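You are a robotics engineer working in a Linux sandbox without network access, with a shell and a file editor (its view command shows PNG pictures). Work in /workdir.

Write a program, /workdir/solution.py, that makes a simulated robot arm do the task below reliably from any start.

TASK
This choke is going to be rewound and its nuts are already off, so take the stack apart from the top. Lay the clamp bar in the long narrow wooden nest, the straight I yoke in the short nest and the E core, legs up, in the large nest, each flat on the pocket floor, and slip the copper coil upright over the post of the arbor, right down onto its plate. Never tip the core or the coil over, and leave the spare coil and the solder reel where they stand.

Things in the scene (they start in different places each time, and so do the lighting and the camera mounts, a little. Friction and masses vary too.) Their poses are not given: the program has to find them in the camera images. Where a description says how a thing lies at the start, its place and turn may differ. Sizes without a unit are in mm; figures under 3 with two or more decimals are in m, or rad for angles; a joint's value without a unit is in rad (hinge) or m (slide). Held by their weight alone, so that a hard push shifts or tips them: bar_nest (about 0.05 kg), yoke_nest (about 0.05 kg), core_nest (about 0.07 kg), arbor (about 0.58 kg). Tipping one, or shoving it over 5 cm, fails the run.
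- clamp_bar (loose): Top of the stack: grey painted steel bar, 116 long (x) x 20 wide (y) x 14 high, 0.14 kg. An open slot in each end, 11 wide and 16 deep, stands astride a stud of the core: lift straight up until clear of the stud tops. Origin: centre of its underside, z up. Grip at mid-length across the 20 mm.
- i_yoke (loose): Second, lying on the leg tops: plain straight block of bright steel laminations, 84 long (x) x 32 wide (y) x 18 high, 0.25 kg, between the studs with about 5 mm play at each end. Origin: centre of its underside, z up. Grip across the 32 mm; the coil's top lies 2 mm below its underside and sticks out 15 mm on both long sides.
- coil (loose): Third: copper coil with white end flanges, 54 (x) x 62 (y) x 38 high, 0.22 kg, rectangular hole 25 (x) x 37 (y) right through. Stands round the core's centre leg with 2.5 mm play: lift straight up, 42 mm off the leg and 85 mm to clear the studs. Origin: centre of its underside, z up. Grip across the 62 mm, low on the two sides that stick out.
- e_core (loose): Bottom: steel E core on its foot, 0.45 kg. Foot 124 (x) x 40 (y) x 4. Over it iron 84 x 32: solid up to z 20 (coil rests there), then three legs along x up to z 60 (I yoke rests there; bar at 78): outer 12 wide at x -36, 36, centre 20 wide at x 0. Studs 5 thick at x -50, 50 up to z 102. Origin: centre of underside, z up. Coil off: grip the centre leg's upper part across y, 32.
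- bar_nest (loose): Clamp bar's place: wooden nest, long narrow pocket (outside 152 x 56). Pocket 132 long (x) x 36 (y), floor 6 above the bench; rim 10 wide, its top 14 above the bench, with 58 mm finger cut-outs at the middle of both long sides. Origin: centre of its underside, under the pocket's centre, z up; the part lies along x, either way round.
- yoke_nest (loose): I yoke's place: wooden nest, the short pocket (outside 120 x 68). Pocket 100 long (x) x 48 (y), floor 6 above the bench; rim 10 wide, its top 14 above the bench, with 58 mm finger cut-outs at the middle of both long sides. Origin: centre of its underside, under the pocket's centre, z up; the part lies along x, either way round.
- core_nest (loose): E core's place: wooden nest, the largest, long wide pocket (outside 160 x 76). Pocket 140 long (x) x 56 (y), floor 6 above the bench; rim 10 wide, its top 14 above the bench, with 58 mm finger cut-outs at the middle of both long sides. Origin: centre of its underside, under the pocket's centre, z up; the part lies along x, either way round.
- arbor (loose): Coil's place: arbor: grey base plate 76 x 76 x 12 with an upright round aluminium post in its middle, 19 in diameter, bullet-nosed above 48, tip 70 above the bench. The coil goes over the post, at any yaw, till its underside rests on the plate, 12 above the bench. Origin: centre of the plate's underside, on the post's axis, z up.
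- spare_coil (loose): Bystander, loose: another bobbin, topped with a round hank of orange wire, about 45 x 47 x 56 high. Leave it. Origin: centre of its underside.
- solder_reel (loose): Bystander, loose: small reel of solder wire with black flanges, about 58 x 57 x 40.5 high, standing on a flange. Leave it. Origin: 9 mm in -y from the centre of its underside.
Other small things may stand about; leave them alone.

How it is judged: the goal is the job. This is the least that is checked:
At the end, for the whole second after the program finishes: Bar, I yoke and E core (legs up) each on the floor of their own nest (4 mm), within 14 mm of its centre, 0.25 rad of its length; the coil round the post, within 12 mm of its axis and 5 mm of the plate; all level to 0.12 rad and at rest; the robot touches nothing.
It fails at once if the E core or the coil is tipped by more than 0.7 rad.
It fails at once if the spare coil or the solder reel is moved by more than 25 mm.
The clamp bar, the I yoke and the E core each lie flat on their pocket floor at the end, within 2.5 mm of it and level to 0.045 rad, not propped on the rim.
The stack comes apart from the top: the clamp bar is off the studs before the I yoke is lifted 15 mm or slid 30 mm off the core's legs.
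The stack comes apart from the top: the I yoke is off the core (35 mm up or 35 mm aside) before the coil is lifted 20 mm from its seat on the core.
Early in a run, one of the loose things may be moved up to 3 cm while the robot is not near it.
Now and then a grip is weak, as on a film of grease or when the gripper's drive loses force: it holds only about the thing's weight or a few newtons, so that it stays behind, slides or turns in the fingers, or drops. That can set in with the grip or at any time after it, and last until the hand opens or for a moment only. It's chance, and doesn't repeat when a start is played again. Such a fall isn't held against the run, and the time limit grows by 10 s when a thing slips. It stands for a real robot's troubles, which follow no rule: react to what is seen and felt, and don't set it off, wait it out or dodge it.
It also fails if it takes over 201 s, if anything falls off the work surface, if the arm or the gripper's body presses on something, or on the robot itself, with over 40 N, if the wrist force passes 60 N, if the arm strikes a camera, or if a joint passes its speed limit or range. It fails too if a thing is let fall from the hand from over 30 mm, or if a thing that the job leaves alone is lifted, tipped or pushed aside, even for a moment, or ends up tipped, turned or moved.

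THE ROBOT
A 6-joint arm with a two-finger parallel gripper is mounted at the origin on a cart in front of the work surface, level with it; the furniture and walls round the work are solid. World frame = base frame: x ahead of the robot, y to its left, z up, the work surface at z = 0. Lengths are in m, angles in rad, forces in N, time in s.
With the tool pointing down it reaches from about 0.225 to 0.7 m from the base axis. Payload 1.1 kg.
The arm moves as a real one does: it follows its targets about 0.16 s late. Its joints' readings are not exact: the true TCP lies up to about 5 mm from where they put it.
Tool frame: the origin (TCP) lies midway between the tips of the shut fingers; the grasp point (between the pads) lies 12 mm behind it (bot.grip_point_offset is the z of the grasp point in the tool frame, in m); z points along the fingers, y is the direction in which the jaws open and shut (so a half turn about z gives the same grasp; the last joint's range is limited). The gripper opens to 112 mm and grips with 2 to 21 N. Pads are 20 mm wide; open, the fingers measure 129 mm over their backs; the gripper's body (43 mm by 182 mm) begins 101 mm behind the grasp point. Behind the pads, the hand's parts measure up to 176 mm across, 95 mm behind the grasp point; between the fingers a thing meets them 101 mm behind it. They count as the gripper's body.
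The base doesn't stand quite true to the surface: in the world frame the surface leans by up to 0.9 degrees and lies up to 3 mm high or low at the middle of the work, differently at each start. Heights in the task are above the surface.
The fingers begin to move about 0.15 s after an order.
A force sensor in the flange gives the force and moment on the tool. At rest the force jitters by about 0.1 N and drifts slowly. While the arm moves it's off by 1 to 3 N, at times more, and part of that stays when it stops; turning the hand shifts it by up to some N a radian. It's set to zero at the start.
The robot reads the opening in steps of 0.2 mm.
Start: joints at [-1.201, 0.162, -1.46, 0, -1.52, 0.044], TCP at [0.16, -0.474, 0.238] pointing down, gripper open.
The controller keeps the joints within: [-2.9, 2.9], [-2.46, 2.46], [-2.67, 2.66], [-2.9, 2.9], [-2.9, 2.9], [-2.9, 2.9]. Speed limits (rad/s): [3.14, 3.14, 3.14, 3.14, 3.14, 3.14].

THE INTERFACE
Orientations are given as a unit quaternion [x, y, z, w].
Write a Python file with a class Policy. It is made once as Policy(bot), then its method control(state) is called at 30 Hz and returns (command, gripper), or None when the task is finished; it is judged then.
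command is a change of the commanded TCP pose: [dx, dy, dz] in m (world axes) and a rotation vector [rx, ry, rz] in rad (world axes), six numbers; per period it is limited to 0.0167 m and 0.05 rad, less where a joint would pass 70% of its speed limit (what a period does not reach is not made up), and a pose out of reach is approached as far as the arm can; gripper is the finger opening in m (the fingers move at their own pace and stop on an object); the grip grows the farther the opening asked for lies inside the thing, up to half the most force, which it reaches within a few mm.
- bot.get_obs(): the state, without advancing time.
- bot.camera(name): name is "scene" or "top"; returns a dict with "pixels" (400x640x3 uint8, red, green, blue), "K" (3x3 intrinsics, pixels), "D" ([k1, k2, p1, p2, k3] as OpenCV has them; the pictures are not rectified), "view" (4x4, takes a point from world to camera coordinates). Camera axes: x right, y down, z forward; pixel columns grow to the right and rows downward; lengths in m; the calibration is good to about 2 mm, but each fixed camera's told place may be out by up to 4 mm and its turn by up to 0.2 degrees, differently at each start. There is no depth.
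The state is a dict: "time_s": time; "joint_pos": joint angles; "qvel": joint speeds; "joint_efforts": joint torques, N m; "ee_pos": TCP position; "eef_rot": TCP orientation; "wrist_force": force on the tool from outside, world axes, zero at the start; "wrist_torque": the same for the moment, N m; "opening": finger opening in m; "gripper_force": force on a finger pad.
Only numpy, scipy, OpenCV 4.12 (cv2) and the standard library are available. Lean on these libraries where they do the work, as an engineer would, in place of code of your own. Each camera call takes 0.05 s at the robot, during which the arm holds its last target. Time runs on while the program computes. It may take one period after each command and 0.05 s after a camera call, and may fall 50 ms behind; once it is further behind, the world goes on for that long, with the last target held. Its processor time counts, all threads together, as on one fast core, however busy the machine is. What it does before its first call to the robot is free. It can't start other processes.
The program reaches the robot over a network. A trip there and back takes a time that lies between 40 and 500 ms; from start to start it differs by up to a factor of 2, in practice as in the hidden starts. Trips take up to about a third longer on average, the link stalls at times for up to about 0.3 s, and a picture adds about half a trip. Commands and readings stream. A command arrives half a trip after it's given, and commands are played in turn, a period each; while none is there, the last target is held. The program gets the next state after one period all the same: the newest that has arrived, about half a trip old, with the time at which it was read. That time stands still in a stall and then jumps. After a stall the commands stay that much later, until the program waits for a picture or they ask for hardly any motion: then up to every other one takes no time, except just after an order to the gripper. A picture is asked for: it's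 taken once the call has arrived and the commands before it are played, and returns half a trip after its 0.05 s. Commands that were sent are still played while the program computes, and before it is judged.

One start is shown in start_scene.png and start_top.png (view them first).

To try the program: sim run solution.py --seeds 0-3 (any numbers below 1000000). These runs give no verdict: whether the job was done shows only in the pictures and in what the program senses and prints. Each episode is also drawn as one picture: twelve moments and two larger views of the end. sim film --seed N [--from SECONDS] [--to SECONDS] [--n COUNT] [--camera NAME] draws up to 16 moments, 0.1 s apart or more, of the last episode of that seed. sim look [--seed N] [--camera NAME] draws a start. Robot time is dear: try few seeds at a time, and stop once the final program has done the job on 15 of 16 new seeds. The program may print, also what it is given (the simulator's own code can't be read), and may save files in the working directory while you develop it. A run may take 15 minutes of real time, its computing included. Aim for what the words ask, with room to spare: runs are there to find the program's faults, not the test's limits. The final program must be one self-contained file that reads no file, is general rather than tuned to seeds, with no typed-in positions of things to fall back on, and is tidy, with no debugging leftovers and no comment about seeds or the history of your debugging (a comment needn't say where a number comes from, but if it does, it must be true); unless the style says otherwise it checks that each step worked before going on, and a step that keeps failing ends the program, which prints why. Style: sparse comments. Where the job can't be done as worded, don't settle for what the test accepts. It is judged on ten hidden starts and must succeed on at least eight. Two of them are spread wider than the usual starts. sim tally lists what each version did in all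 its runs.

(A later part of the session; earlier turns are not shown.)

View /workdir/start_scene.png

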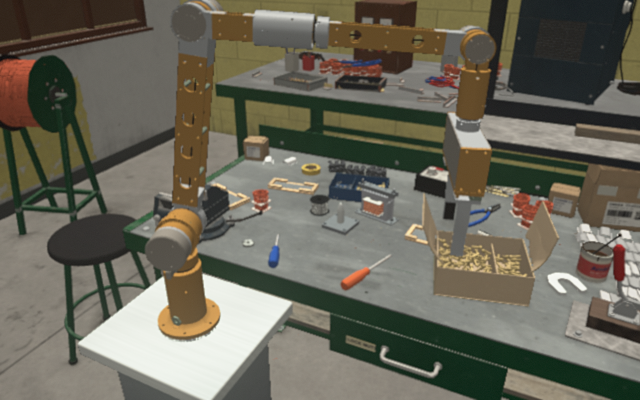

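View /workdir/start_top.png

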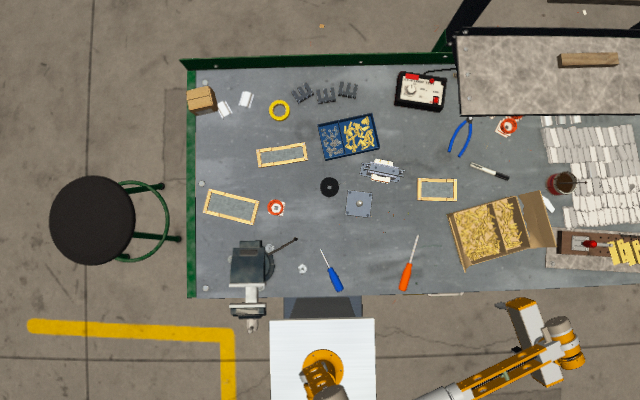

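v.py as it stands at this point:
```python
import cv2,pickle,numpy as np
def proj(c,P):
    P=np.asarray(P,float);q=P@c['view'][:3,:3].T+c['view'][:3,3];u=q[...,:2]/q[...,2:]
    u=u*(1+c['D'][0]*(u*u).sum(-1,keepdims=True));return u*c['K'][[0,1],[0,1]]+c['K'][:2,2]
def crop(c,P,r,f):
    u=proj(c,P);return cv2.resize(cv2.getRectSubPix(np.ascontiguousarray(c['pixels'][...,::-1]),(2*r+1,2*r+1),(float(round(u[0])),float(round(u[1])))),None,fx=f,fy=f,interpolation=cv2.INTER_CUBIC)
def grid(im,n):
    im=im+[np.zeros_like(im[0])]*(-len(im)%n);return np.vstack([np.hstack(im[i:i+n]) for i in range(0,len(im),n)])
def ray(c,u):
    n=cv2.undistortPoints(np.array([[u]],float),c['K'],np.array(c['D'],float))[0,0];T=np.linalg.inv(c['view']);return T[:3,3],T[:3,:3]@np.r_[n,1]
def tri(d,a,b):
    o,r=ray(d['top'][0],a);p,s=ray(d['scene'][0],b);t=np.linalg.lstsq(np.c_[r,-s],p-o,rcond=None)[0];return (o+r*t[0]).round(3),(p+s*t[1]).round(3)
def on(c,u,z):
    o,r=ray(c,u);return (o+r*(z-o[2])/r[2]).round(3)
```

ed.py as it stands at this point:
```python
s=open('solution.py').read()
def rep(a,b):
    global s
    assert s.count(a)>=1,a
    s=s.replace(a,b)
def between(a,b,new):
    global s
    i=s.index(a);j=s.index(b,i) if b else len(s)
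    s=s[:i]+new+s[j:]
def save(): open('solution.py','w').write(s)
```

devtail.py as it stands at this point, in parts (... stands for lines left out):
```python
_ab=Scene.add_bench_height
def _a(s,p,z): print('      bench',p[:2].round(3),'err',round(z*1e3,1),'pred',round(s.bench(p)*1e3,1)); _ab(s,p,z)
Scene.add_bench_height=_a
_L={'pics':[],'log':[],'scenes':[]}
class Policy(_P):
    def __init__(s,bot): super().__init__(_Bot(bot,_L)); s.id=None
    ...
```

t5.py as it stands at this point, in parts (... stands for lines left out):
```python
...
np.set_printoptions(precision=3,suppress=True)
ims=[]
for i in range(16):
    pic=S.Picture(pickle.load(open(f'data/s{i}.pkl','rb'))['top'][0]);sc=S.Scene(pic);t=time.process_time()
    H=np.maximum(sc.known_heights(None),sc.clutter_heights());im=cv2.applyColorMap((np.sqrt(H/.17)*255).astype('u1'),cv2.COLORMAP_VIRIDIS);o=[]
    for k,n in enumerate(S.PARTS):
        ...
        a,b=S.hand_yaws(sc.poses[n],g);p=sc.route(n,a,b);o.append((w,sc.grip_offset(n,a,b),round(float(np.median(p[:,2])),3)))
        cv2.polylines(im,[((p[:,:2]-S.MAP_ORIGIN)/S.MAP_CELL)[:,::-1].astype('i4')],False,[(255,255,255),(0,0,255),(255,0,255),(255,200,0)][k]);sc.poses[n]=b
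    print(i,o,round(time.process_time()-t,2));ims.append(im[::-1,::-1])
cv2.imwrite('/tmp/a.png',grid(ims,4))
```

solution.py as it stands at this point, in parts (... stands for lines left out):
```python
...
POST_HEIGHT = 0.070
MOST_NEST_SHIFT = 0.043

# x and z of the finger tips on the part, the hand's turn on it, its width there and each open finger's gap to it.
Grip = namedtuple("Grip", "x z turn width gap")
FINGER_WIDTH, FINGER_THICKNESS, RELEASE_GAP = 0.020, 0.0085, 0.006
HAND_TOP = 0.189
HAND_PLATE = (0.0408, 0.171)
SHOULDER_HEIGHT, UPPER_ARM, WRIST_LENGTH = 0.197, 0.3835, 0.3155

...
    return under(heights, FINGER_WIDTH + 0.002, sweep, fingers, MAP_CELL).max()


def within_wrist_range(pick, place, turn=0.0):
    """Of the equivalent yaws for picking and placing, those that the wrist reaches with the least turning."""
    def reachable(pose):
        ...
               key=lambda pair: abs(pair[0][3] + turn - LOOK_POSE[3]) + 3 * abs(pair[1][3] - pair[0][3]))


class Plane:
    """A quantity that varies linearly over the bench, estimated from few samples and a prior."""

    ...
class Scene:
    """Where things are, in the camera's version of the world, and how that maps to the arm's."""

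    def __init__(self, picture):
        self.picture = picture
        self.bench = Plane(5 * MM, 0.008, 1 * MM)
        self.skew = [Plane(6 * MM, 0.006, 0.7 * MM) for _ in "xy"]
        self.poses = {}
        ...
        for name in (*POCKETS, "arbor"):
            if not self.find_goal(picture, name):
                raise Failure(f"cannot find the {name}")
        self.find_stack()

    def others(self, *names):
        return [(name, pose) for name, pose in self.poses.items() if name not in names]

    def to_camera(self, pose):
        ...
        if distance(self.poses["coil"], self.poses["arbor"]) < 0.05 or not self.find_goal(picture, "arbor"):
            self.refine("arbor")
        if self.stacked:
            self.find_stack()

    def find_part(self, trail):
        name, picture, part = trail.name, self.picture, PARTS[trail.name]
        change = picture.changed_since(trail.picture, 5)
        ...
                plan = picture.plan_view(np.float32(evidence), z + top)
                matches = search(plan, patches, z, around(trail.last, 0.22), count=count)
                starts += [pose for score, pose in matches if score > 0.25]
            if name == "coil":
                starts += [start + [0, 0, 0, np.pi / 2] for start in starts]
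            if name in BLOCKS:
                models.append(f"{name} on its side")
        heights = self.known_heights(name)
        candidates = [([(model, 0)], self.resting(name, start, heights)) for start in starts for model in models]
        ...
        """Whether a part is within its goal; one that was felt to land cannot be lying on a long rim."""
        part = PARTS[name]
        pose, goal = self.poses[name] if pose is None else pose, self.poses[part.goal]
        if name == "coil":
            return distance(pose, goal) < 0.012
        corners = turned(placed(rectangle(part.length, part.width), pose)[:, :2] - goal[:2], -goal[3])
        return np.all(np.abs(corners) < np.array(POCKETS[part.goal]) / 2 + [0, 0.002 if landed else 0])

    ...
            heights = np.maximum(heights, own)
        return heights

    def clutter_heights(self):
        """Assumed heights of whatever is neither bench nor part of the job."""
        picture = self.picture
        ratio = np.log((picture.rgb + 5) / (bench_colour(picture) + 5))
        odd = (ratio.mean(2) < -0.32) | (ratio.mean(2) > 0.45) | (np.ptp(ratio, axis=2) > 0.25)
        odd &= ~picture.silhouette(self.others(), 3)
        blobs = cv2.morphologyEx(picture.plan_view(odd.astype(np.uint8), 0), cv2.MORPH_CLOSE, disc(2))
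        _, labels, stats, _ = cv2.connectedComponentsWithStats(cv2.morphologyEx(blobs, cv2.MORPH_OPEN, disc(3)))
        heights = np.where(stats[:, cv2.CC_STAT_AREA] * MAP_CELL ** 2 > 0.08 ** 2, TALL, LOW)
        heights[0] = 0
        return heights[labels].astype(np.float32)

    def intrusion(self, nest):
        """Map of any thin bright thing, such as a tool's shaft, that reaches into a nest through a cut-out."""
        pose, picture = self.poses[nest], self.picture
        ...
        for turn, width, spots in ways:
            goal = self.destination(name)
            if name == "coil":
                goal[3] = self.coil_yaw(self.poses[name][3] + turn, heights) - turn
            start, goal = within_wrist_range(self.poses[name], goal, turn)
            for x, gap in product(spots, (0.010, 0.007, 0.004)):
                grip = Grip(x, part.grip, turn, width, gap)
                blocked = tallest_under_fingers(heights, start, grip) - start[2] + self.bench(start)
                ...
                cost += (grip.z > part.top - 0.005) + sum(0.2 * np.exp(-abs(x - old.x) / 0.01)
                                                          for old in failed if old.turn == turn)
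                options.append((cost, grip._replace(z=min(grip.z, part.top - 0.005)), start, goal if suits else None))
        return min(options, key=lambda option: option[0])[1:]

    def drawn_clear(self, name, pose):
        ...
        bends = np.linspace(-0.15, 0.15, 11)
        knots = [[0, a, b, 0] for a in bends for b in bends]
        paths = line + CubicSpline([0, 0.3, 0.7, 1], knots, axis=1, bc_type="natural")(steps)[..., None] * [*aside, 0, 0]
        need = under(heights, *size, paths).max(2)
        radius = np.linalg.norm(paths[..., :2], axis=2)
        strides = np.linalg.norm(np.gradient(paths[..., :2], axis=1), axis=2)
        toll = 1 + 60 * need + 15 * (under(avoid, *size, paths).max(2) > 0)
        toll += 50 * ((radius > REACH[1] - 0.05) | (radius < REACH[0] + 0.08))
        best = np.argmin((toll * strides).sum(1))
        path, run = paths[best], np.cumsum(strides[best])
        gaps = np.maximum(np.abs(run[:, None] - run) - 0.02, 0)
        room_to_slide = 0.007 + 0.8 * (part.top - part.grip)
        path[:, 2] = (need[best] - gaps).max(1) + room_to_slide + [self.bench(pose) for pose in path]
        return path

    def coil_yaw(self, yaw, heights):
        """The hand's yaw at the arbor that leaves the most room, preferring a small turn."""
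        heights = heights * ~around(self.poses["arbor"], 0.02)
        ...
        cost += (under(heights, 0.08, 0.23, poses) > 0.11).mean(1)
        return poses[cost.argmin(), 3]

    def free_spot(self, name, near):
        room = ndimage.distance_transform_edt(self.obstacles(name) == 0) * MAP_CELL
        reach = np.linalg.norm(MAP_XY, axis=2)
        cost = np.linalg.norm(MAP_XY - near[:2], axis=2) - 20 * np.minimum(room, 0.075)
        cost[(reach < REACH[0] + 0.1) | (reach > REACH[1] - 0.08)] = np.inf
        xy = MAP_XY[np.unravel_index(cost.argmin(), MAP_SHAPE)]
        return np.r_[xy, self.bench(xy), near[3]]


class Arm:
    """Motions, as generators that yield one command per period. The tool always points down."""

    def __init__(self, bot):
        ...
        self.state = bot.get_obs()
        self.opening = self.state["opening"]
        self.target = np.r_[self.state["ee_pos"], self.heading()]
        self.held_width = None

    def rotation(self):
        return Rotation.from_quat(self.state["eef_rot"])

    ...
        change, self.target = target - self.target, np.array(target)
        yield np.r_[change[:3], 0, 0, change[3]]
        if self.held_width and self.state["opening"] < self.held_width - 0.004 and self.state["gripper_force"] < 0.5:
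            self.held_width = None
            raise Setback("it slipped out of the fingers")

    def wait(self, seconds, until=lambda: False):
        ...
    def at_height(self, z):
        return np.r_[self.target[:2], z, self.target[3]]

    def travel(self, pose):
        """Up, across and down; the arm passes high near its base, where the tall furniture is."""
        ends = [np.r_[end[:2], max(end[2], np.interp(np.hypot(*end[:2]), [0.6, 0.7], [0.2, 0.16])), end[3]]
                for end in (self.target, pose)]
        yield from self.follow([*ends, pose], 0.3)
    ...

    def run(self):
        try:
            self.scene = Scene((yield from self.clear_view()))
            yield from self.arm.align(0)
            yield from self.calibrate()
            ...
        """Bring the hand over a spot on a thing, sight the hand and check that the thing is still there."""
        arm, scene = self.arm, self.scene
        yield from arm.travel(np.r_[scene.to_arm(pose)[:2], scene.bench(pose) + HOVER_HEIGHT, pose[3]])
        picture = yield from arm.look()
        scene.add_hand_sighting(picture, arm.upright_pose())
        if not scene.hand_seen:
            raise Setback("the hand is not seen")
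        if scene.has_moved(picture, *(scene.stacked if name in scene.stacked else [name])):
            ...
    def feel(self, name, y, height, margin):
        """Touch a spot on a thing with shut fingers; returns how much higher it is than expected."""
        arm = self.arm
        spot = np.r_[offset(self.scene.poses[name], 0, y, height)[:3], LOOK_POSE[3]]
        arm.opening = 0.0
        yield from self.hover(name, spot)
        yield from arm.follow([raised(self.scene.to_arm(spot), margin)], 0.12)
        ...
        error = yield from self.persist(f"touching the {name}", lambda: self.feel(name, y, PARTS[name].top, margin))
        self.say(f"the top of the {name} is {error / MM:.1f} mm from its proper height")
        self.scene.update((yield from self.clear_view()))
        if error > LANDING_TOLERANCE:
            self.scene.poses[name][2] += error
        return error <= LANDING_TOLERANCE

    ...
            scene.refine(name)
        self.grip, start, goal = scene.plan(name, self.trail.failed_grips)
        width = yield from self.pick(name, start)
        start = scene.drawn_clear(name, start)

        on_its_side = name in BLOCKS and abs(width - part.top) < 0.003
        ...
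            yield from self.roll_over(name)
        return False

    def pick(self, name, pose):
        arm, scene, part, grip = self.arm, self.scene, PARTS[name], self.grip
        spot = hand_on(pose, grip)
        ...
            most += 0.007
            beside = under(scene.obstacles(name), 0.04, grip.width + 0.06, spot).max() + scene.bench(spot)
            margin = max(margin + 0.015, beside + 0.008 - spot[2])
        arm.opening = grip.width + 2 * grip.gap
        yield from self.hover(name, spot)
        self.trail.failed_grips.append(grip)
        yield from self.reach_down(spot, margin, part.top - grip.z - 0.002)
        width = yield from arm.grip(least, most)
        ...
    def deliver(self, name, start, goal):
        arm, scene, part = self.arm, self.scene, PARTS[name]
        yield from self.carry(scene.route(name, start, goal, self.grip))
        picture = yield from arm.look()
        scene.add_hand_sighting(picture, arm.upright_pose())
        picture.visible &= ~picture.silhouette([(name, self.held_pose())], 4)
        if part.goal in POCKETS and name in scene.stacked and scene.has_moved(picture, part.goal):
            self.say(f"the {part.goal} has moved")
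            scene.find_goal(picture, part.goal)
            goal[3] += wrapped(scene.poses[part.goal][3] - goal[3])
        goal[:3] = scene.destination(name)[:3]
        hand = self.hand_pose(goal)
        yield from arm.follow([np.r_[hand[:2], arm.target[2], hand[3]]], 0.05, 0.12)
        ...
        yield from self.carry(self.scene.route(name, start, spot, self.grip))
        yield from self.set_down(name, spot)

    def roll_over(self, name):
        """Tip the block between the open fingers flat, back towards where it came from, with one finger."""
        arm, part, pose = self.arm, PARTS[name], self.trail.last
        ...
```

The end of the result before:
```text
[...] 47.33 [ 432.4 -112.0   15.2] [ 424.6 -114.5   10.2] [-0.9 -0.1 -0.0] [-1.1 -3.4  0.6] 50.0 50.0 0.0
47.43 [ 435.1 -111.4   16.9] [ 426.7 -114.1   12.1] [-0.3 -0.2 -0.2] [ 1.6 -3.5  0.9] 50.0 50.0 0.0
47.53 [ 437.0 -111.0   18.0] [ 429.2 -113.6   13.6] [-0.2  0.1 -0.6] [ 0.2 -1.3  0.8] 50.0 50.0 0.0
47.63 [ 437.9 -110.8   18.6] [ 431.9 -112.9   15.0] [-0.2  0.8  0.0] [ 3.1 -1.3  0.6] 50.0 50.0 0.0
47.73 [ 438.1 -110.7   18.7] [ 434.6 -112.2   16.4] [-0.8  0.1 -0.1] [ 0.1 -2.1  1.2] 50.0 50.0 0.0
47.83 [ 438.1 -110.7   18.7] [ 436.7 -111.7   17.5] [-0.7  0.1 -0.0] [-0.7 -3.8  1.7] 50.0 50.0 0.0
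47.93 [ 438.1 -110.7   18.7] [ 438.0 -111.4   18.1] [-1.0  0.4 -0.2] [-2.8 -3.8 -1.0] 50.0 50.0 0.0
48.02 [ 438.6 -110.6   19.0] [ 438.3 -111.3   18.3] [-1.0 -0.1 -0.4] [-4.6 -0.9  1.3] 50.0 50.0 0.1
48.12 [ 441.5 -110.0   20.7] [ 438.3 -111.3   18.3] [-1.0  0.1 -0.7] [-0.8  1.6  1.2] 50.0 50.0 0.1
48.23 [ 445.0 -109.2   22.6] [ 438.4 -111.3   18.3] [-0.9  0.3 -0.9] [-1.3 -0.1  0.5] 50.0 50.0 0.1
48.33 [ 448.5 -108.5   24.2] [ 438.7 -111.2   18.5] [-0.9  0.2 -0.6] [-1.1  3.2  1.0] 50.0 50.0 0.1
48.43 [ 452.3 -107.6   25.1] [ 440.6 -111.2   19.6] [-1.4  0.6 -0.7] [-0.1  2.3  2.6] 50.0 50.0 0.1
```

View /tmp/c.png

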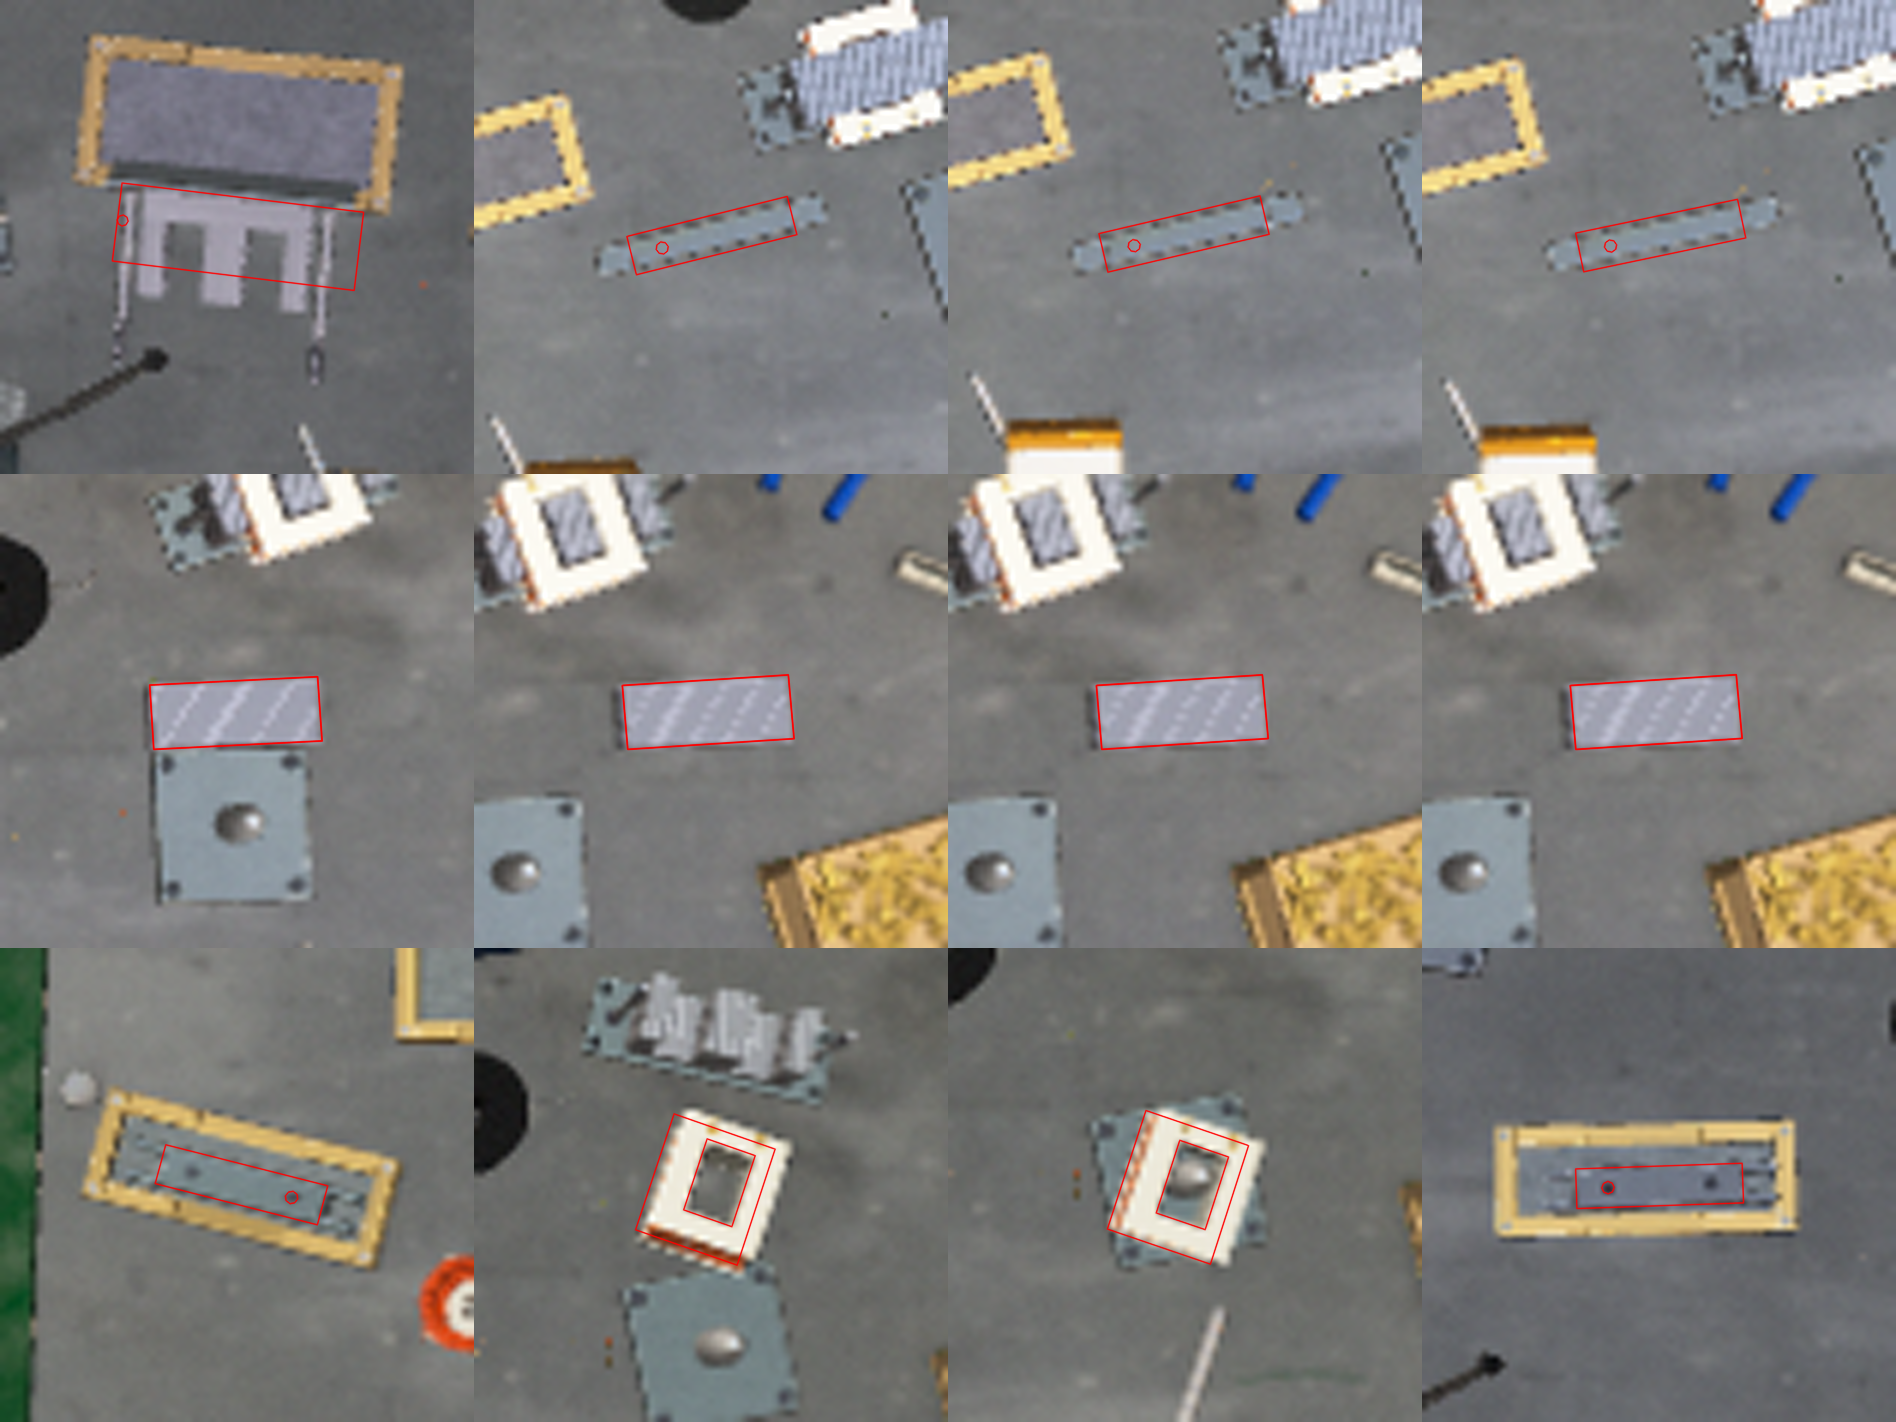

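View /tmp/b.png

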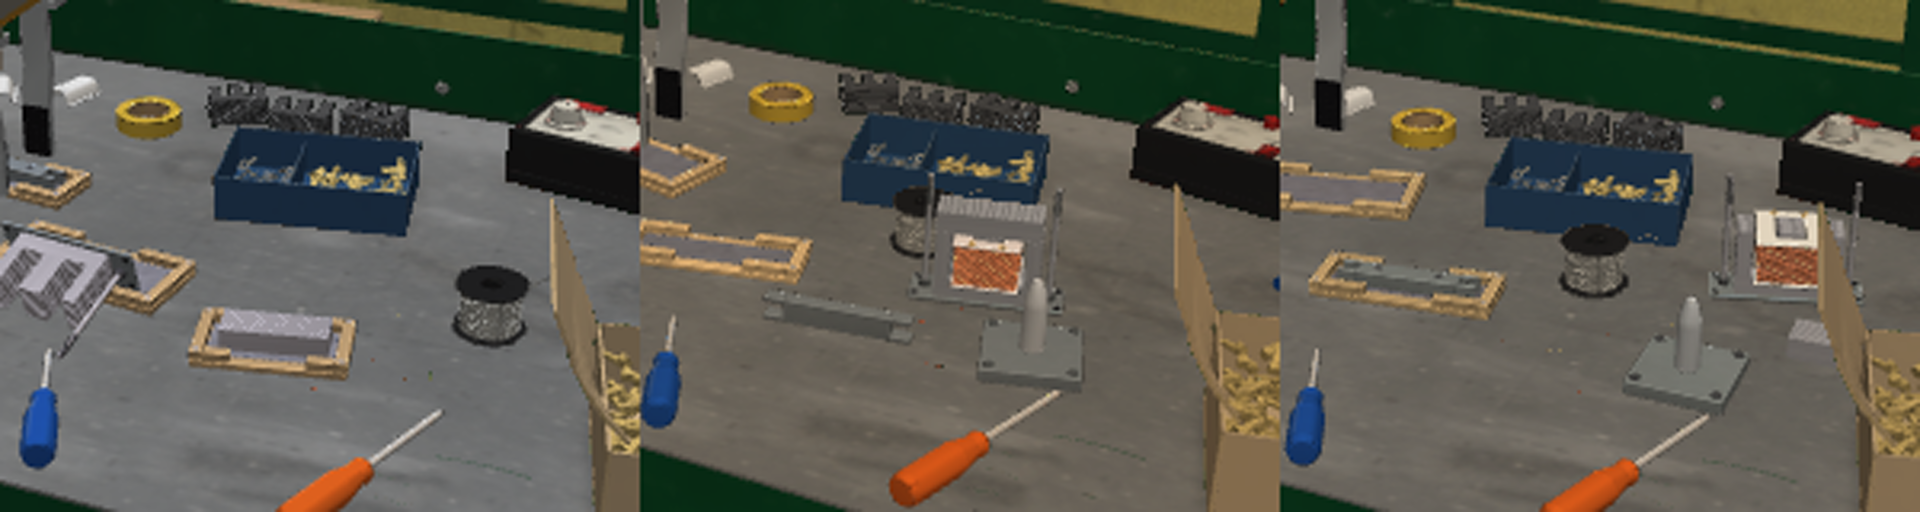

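```bash
cd /workdir; cat > t10.py <<'E'
from v import *
import solution as S,glob
d=pickle.load(open('data/s4.pkl','rb'));c=dict(d['top'][0]);ref=cv2.cvtColor(c['pixels'],cv2.COLOR_RGB2GRAY)
sift=cv2.SIFT_create();m=np.zeros_like(ref);m[70:295,195:560]=255;k0,d0=sift.detectAndCompute(ref,m)
flap=np.linspace([.457,-.35],[.31,-.385],30);out=[]
for f in sorted(glob.glob('looks/*'))+sorted(glob.glob('data/s*.pkl')):
    im=cv2.imread(f)[...,::-1].copy() if 'png' in f else pickle.load(open(f,'rb'))['top'][0]['pixels']
    k,dd=sift.detectAndCompute(cv2.cvtColor(im,cv2.COLOR_RGB2GRAY),None);ms=[a for a,b in cv2.BFMatcher().knnMatch(d0,dd,2) if a.distance<.7*b.distance]
    H=cv2.estimateAffinePartial2D(np.float32([k[a.trainIdx].pt for a in ms]),np.float32([k0[a.queryIdx].pt for a in ms]),ransacReprojThreshold=1.5)[0]
    c['pixels']=cv2.warpAffine(im,H,(640,400));sc=S.Scene(S.Picture(c))
    for n in('bar nest','yoke nest','core nest','arbor','coil'):
        p=sc.poses[n].copy()
        if n=='arbor':p[3]=sc.coil_yaw(sc.poses['coil'][3],sc.obstacles('coil'))
        q=np.abs(S.turned(flap-p[:2],-p[3]))-[.0215,.091];g=np.hypot(*np.maximum(q,0).T).min()
        q=np.abs(S.turned(np.linspace([.36,.16],[.36,.26],10)-p[:2],-p[3]))-[.0215,.091];g2=np.hypot(*np.maximum(q,0).T).min()
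        if g<.02 or g2<.015:print(f,n,p.round(3),round(g*1e3),round(g2*1e3))
E
OMP_NUM_THREADS=1 python3 t10.py
```

```text
looks/118.png bar nest [ 0.565 -0.333  0.     1.847] 18 509
looks/133.png arbor [ 0.559 -0.344  0.     1.606] 11 498
looks/143.png arbor [ 0.545 -0.339  0.     1.558] 0 486
looks/153.png core nest [ 0.521 -0.371  0.     1.806] 14 532
looks/163.png coil [ 0.544 -0.314  0.02   1.986] 3 486
looks/208.png bar nest [ 0.53  -0.328  0.     1.864] 0 495
looks/222.png core nest [0.459 0.255 0.    1.808] 569 7
looks/224.png bar nest [ 0.517 -0.302  0.     1.846] 7 466
looks/227.png bar nest [ 0.5   -0.329  0.     1.877] 0 487
looks/230.png core nest [ 0.555 -0.32   0.     1.892] 12 495
looks/232.png coil [ 0.559 -0.332  0.02   1.41 ] 14 470
looks/236.png coil [ 0.552 -0.372  0.02   1.739] 16 536
looks/237.png bar nest [ 0.538 -0.37   0.     1.399] 0 502
looks/240.png yoke nest [ 0.537 -0.364  0.     1.442] 0 499
looks/242.png arbor [ 0.478 -0.31   0.     0.504] 16 392
looks/246.png arbor [ 0.472 -0.313  0.     0.52 ] 10 393
looks/248.png arbor [ 0.544 -0.399  0.     0.907] 8 502
looks/68.png core nest [0.447 0.244 0.    1.651] 571 0
looks/78.png bar nest [0.461 0.274 0.    1.457] 599 9
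data/s10.pkl yoke nest [0.462 0.243 0.    1.468] 568 10
```

```bash
cd /workdir; mv data/run_* old/; python3 - <<'E'
from ed import *
rep('''# x and z of the finger tips on the part, the hand's turn on it, its width there and each open finger's gap to it.
Grip = namedtuple("Grip", "x z turn width gap")''','''# x and z of the finger tips on the part; the hand's turn about the vertical and lean about the line of its jaws;
# the part's width between the fingers and each open finger's gap to it.
Grip = namedtuple("Grip", "x z turn lean width gap")''')
rep("HAND_TOP = 0.189\n","HAND_BOTTOM, HAND_TOP = 0.107, 0.189\nHAND_BODY = (0.043, 0.182)\n")
rep('''    def __init__(self, picture):
        self.picture = picture
        self.bench''','''    def __init__(self, picture, side_view):
        self.picture = picture
        self.bench''')
rep('''        self.find_stack()

    def others''','''        self.find_stack()
        self.furniture = self.find_tall_furniture(side_view)

    def others''')
rep("def clutter_heights(self):","def clutter_heights(self, z=0.0):")
rep("picture.plan_view(odd.astype(np.uint8), 0)","picture.plan_view(odd.astype(np.uint8), z)")
rep('''    def intrusion(self''','''    def find_tall_furniture(self, side_view):
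        """Map of where large clutter may reach the hand's body: both cameras see the same hue up there."""
        tall = np.zeros(MAP_SHAPE, np.uint8)
        for z in (0.125, 0.14, 0.155):
            hues = [np.log(view.plan_view(view.rgb, z) + 5) for view in (self.picture, side_view)]
            alike = (np.ptp(hues[0] - hues[1], axis=2) < 0.3) & (self.clutter_heights(z) > LOW)
            tall |= cv2.morphologyEx(np.uint8(alike), cv2.MORPH_OPEN, disc(2))
        return cv2.dilate(tall, disc(2)).astype(np.float32)

    def crowding(self, hands, lean=0.0):
        """The share of the hand's body, and a margin round it, that lies in tall furniture at each hand pose."""
        bodies = np.array(hands)
        shift = np.tan(lean) * (HAND_BOTTOM + 0.015)
        bodies[..., 0] += shift * np.cos(bodies[..., 3])
        bodies[..., 1] += shift * np.sin(bodies[..., 3])
        return under(self.furniture, *np.add(HAND_BODY, 0.016), bodies, 0.01).mean(-1)

    def intrusion(self''')
between("            for x, gap in product(spots","        return min(options",'''            leans = (0.0, -0.15, 0.15, -0.3, 0.3)
            for x, gap, lean in product(spots, (0.010, 0.007, 0.004), leans):
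                grip = Grip(x, part.grip + 0.005 * abs(lean), turn, lean, width, gap)
                blocked = tallest_under_fingers(heights, start, grip) - start[2] + self.bench(start)
                grip = grip._replace(z=max(grip.z, blocked + 0.002))
                suits = name == "coil" or (tallest_under_fingers(heights, goal, grip._replace(gap=RELEASE_GAP))
                                           < part.rest + grip.z - MM)
                crowding = sum(self.crowding(hand, lean) for hand in (hand_on(start, grip), hand_on(goal, grip))
                               if hand[2] + HAND_BOTTOM < TALL + 0.01)
                cost = abs(x) + 3 * (grip.z - part.grip) + 3 * (0.01 - gap) + 0.02 * turn + 0.03 * abs(lean)
                cost += 0.05 * (not suits) + 0.03 * (crowding > 0) + 0.1 * crowding + (grip.z > part.top - 0.005)
                cost += sum(0.2 * np.exp(-abs(x - old.x) / 0.01) for old in failed if old.turn == turn)
                options.append((cost, grip._replace(z=min(grip.z, part.top - 0.005)), start, goal if suits else None))
''')
rep('''            leans = (0.0, -0.15, 0.15, -0.3, 0.3)
            for x, gap, lean in product(spots, (0.010, 0.007, 0.004), leans):''','''            for x, gap, lean in product(spots, (0.010, 0.007, 0.004), (0.0, -0.15, 0.15, -0.3, 0.3)):''')
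rep('''                goal[3] = self.coil_yaw(self.poses[name][3] + turn, heights) - turn
''','''                beside_post = (heights > 0.02) & ~around(goal, 0.02)
                goal[3] = self.roomy_yaw(goal, self.poses[name][3] + turn, np.float32(beside_post)) - turn
''')
between("    def coil_yaw","    def free_spot",'''    def roomy_yaw(self, spot, yaw, in_the_way=None):
        """The hand's yaw at a spot that leaves its body and open fingers the most room, preferring a small turn."""
        hands = np.tile(spot, (13, 1))
        hands[:, 3] = yaw + np.linspace(-np.pi / 2, np.pi / 2, 13)
        crowding = self.crowding(hands)
        cost = 0.02 * np.abs(hands[:, 3] - yaw) + crowding + 0.05 * (crowding > 0)
        if in_the_way is not None:
            cost += 5 * under(in_the_way, 0.05, 0.125, hands).mean(1)
        return hands[cost.argmin(), 3]

''')
rep('''- 20 * np.minimum(room, 0.075)
''','''- 20 * np.minimum(room, 0.075)
        cost -= 20 * np.minimum(ndimage.distance_transform_edt(self.furniture == 0) * MAP_CELL, 0.11)
''')
between("        need = under(heights, *size, paths)","        path, run =",'''        need = under(heights, *size, paths, 0.008).max(2)
        motion = np.gradient(paths[..., :2], axis=1)
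        strides = np.linalg.norm(motion, axis=2)
        sideways = np.abs(np.sin(np.arctan2(motion[..., 1], motion[..., 0]) - paths[..., 3]))
        toll = 1 + (need > 0) * (1.5 + 5 * sideways) * (need < 0.03) + 15 * (under(avoid, *size, paths, 0.01).max(2) > 0)
        hands = np.array([[hand_on(pose, grip) for pose in path] for path in paths])
        need = np.maximum(need, (TALL - HAND_BOTTOM - grip.z) * (self.crowding(hands, grip.lean) > 0))
        radius = np.linalg.norm(paths[..., :2], axis=2)
        toll += 60 * need + 50 * ((radius > REACH[1] - 0.05) | (radius < REACH[0] + 0.08))
        best = np.argmin((toll * strides).sum(1))
''')
rep("toll = 1 + (need > 0) * (1.5 + 5 * sideways) * (need < 0.03) + 15 * (under(avoid, *size, paths, 0.01).max(2) > 0)","toll = 1 + (need > 0) * (1.5 + 4 * sideways) + 15 * (under(avoid, *size, paths, 0.01).max(2) > 0)")
# arm lean
rep("        self.held_width = None\n\n    def rotation","        self.lean = 0.0\n        self.held_width = None\n\n    def rotation")
rep("The tool always points down.","The tool points down, or leans a little.")
rep('''    def travel(self, pose):
        """Up, across and down; the arm passes high near its base, where the tall furniture is."""
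''','''    def lean_to(self, lean):
        """Tip the top of the hand towards its own x axis, about the finger tips."""
        change, self.lean = lean - self.lean, lean
        ease = np.cos(np.linspace(0, np.pi, 1 + round(abs(change) / 0.25 * RATE)))
        for share in -np.diff(ease) / 2:
            yield np.r_[0, 0, 0, turned([0, change * share], self.target[3]), 0]

    def travel(self, pose):
        """Up, across and down, upright; the arm passes high near its base, where the tall furniture is."""
        if self.lean:
            yield from self.follow([self.at_height(max(HOVER_HEIGHT, self.target[2]))], 0.15)
            yield from self.lean_to(0.0)
''')
rep("self.scene = Scene((yield from self.clear_view()))","picture = yield from self.clear_view()\n            self.scene = Scene(picture, Picture(self.arm.bot.camera(\"scene\")))")
rep('''        spot = np.r_[offset(self.scene.poses[name], 0, y, height)[:3], LOOK_POSE[3]]
''','''        spot = offset(self.scene.poses[name], 0, y, height)
        spot[3] = self.scene.roomy_yaw(spot, LOOK_POSE[3]) if spot[2] + HAND_BOTTOM < TALL else LOOK_POSE[3]
        spot = within_wrist_range(spot, spot)[0]
''')
rep('''        if error > LANDING_TOLERANCE:
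            self.scene''','''        if error > LANDING_TOLERANCE and name == "coil":
            self.scene''')
between("        start = scene.drawn_clear(name, start)","    def pick(self",'''        if name in BLOCKS and abs(width - part.top) < 0.003:
            self.say(f"the {name} lies on its side; tipping it off the rim of its nest")
            yield from self.tip_into_nest(name, start)
            return False
        start = scene.drawn_clear(name, start)
        perched = name == "coil" and not stacked and start[2] - scene.bench(start) > 0.002 and not scene.is_home(name)
        if goal is not None and abs(width - self.grip.width) < 0.003 and not perched:
            return (yield from self.deliver(name, start, goal))
        self.say(f"the {name} lies awkwardly; setting it down on free bench")
        yield from self.set_aside(name, start)
        return False

''')
rep('''        arm.opening = grip.width + 2 * grip.gap
        yield from self.hover(name, spot)
''','''        if scene.crowding(spot, grip.lean):
            margin = max(margin, TALL - HAND_BOTTOM + 0.008 - spot[2])
        arm.opening = grip.width + 2 * grip.gap
        yield from self.hover(name, spot)
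        yield from arm.lean_to(grip.lean)
''')
between("        picture = yield from arm.look()\n        scene.add_hand_sighting(picture, arm.upright_pose())\n        picture.visible","        goal[:3] =",'''        if not arm.lean:
            picture = yield from arm.look()
            scene.add_hand_sighting(picture, arm.upright_pose())
            picture.visible &= ~picture.silhouette([(name, self.held_pose())], 4)
            if name in BLOCKS and name in scene.stacked and scene.has_moved(picture, part.goal):
                self.say(f"the {part.goal} has moved")
                scene.find_goal(picture, part.goal)
                goal[3] += wrapped(scene.poses[part.goal][3] - goal[3])
''')
rep('''        if name == "coil":
            if (yield from arm.lower(hand[2] + 0.02, 6, lead=0.007, speed=0.03)) is not None:
                self.say("the coil does not go over the post; setting it down on free bench")
''','''        if name == "coil" or scene.crowding(hand, arm.lean):
            if (yield from arm.lower(hand[2] + 0.02, 6, lead=0.007, speed=0.03)) is not None:
                self.say(f"the {name} meets something on its way down; setting it down on free bench")
''')
between("    def roll_over",None,'''    def tip_into_nest(self, name, start):
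        """Let a block on its side go just over the inner edge of its nest's rim, so that it rolls flat inwards."""
        arm, scene, part = self.arm, self.scene, PARTS[name]
        yield from arm.set_opening(part.top + 0.008)
        yield from arm.follow([arm.at_height(start[2] + part.width - 0.006)], 0.03)
        yield from arm.settle()
        yield from arm.grip(part.top - 0.003, part.top + 0.003)
        self.grip = self.grip._replace(z=arm.pose()[2] - start[2])
        start, nest = within_wrist_range(start, scene.poses[part.goal])
        start[3], nest[3] = start[3] + arm.target[3] - start[3], nest[3] + arm.target[3] - start[3]
        # It most likely rolled away from the stack, so it is rolled back.
        side = np.sign(turned(start[:2] - self.trail.origin[:2], -start[3])[1])
        edge = offset(nest, 0, side * (POCKETS[part.goal][1] / 2 - part.top / 4), RIM_HEIGHT + 0.01)
        yield from self.carry(scene.route(name, scene.drawn_clear(name, start), edge, self.grip))
        yield from arm.follow([self.hand_pose(edge)], 0.04)
        yield from arm.settle()
        self.trail.last = edge
        yield from arm.set_opening(part.top + 0.04)
''')
rep('''        start, nest = within_wrist_range(start, scene.poses[part.goal])
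        start[3], nest[3] = start[3] + arm.target[3] - start[3], nest[3] + arm.target[3] - start[3]
''','''        nest = min(wrist_options(scene.poses[part.goal]), key=lambda pose: abs(pose[3] - start[3]))
''')
between("def within_wrist_range","class Plane",'''def wrist_options(pose, turn=0.0):
    """The pose and its half turns, as far as the wrist reaches them."""
    poses = [np.r_[pose[:3], wrapped(pose[3] + turn) - turn + half * np.pi] for half in (-1, 0, 1)]
    return [pose for pose in poses if abs(np.arctan2(pose[1], pose[0]) - pose[3] - turn) < 2.6]


def within_wrist_range(pick, place, turn=0.0):
    return min(product(wrist_options(pick, turn), wrist_options(place, turn)),
               key=lambda pair: abs(pair[0][3] + turn - LOOK_POSE[3]) + 3 * abs(pair[1][3] - pair[0][3]))


''')
save()
d=open('devtail.py').read()
d=d.replace("_L={'pics'","""_pl=Scene.plan
def _p(s,n,f):
    r=_pl(s,n,f)
    if r[0].x or r[0].lean or r[0].turn or r[0].gap<.01: print('      grip',n,np.round(r[0],4))
    return r
Scene.plan=_p
_L={'pics'""")
open('devtail.py','w').write(d)
E
cat > t5.py <<'E'
from v import *
import solution as S,glob,time
np.set_printoptions(precision=3,suppress=True)
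ims=[]
for i in range(16):
    d=pickle.load(open(f'data/s{i}.pkl','rb'));sc=S.Scene(S.Picture(d['top'][0]),S.Picture(d['scene'][0]));t=time.process_time()
    H=sc.obstacles(None);im=cv2.applyColorMap((np.sqrt(H/.17)*255).astype('u1'),cv2.COLORMAP_VIRIDIS);o=[];im[sc.furniture>0]=(0,100,255)
    for k,n in enumerate(S.PARTS):
        g,a,b=sc.plan(n,[]);p=sc.route(n,a,b,g);o.append((float(g.x),g.lean,round(float(np.median(p[:,2])),3)))
        cv2.polylines(im,[((p[:,:2]-S.MAP_ORIGIN)/S.MAP_CELL)[:,::-1].astype('i4')],False,[(255,255,255),(0,0,255),(255,0,255),(255,200,0)][k]);sc.poses[n]=b;sc.stacked.remove(n)
    f=S.MAP_XY[(sc.furniture>0)&(S.MAP_XY[...,1]<-.2)&(S.MAP_XY[...,1]>-.38)&(S.MAP_XY[...,0]<.6)]
    print(i,o,round(time.process_time()-t,2),f.max(0));ims.append(im[::-1,::-1])
cv2.imwrite('/tmp/a.png',grid(ims,4))
E
OMP_NUM_THREADS=1 python3 t5.py
```

View /tmp/a.png

```text
0 [(0.0, 0.0, 0.029), (0.0, 0.0, 0.036), (0.0, 0.0, 0.056), (0.0, 0.0, 0.057)] 1.18 [ 0.422 -0.375]
1 [(0.0, 0.0, 0.029), (0.0, 0.0, 0.062), (0.0, 0.0, 0.092), (0.0, -0.3, 0.055)] 1.13 [ 0.422 -0.363]
2 [(0.0, 0.0, 0.117), (0.0, 0.0, 0.118), (0.0, 0.0, 0.087), (0.0, 0.0, 0.057)] 1.07 [ 0.403 -0.368]
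3 [(0.0, 0.0, 0.062), (0.0, 0.0, 0.12), (0.0, 0.0, 0.052), (0.0, 0.0, 0.048)] 1.06 [ 0.39 -0.37]
4 [(0.0, 0.0, 0.029), (0.0, 0.0, 0.12), (0.0, 0.0, 0.095), (0.0, 0.0, 0.067)] 1.03 [ 0.458 -0.345]
5 [(0.0, 0.0, 0.029), (0.0, 0.0, 0.05), (0.0, 0.0, 0.072), (0.0, 0.0, 0.042)] 1.01 [ 0.42 -0.36]
6 [(0.0, 0.0, 0.074), (0.0, 0.0, 0.12), (0.0, 0.0, 0.102), (0.0, 0.0, 0.057)] 1.04 [ 0.43  -0.363]
7 [(0.0, 0.0, 0.071), (0.0, 0.0, 0.032), (0.0, 0.0, 0.104), (0.0, 0.0, 0.088)] 1.09 [ 0.448 -0.355]
8 [(0.0, 0.0, 0.029), (0.0, 0.0, 0.105), (0.0, 0.0, 0.046), (0.0, 0.0, 0.042)] 1.0 [ 0.245 -0.2  ]
9 [(0.0, 0.0, 0.075), (0.0, 0.0, 0.038), (0.0, 0.0, 0.131), (0.0, 0.0, 0.042)] 1.07 [ 0.427 -0.36 ]
10 [(0.0, 0.0, 0.117), (0.0, -0.15, 0.076), (0.0, 0.0, 0.132), (0.0, 0.0, 0.048)] 0.92 [ 0.46 -0.35]
11 [(0.0, 0.0, 0.062), (0.0, 0.0, 0.051), (0.0, 0.0, 0.129), (0.0, 0.0, 0.072)] 0.99 [ 0.425 -0.355]
12 [(0.0, 0.0, 0.029), (0.0, 0.0, 0.12), (0.0, 0.0, 0.1), (0.0, 0.0, 0.042)] 0.93 [ 0.453 -0.348]
13 [(0.0, 0.0, 0.117), (0.0, 0.0, 0.062), (0.0, 0.0, 0.102), (0.0, -0.15, 0.028)] 0.87 [ 0.455 -0.355]
Traceback (most recent call last):
  File "/workdir/t5.py", line 12, in <module>
    print(i,o,round(time.process_time()-t,2),f.max(0));ims.append(im[::-1,::-1])
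                                             ~~~~~^^^
ValueError: zero-size array to reduction operation maximum which has no identity
```

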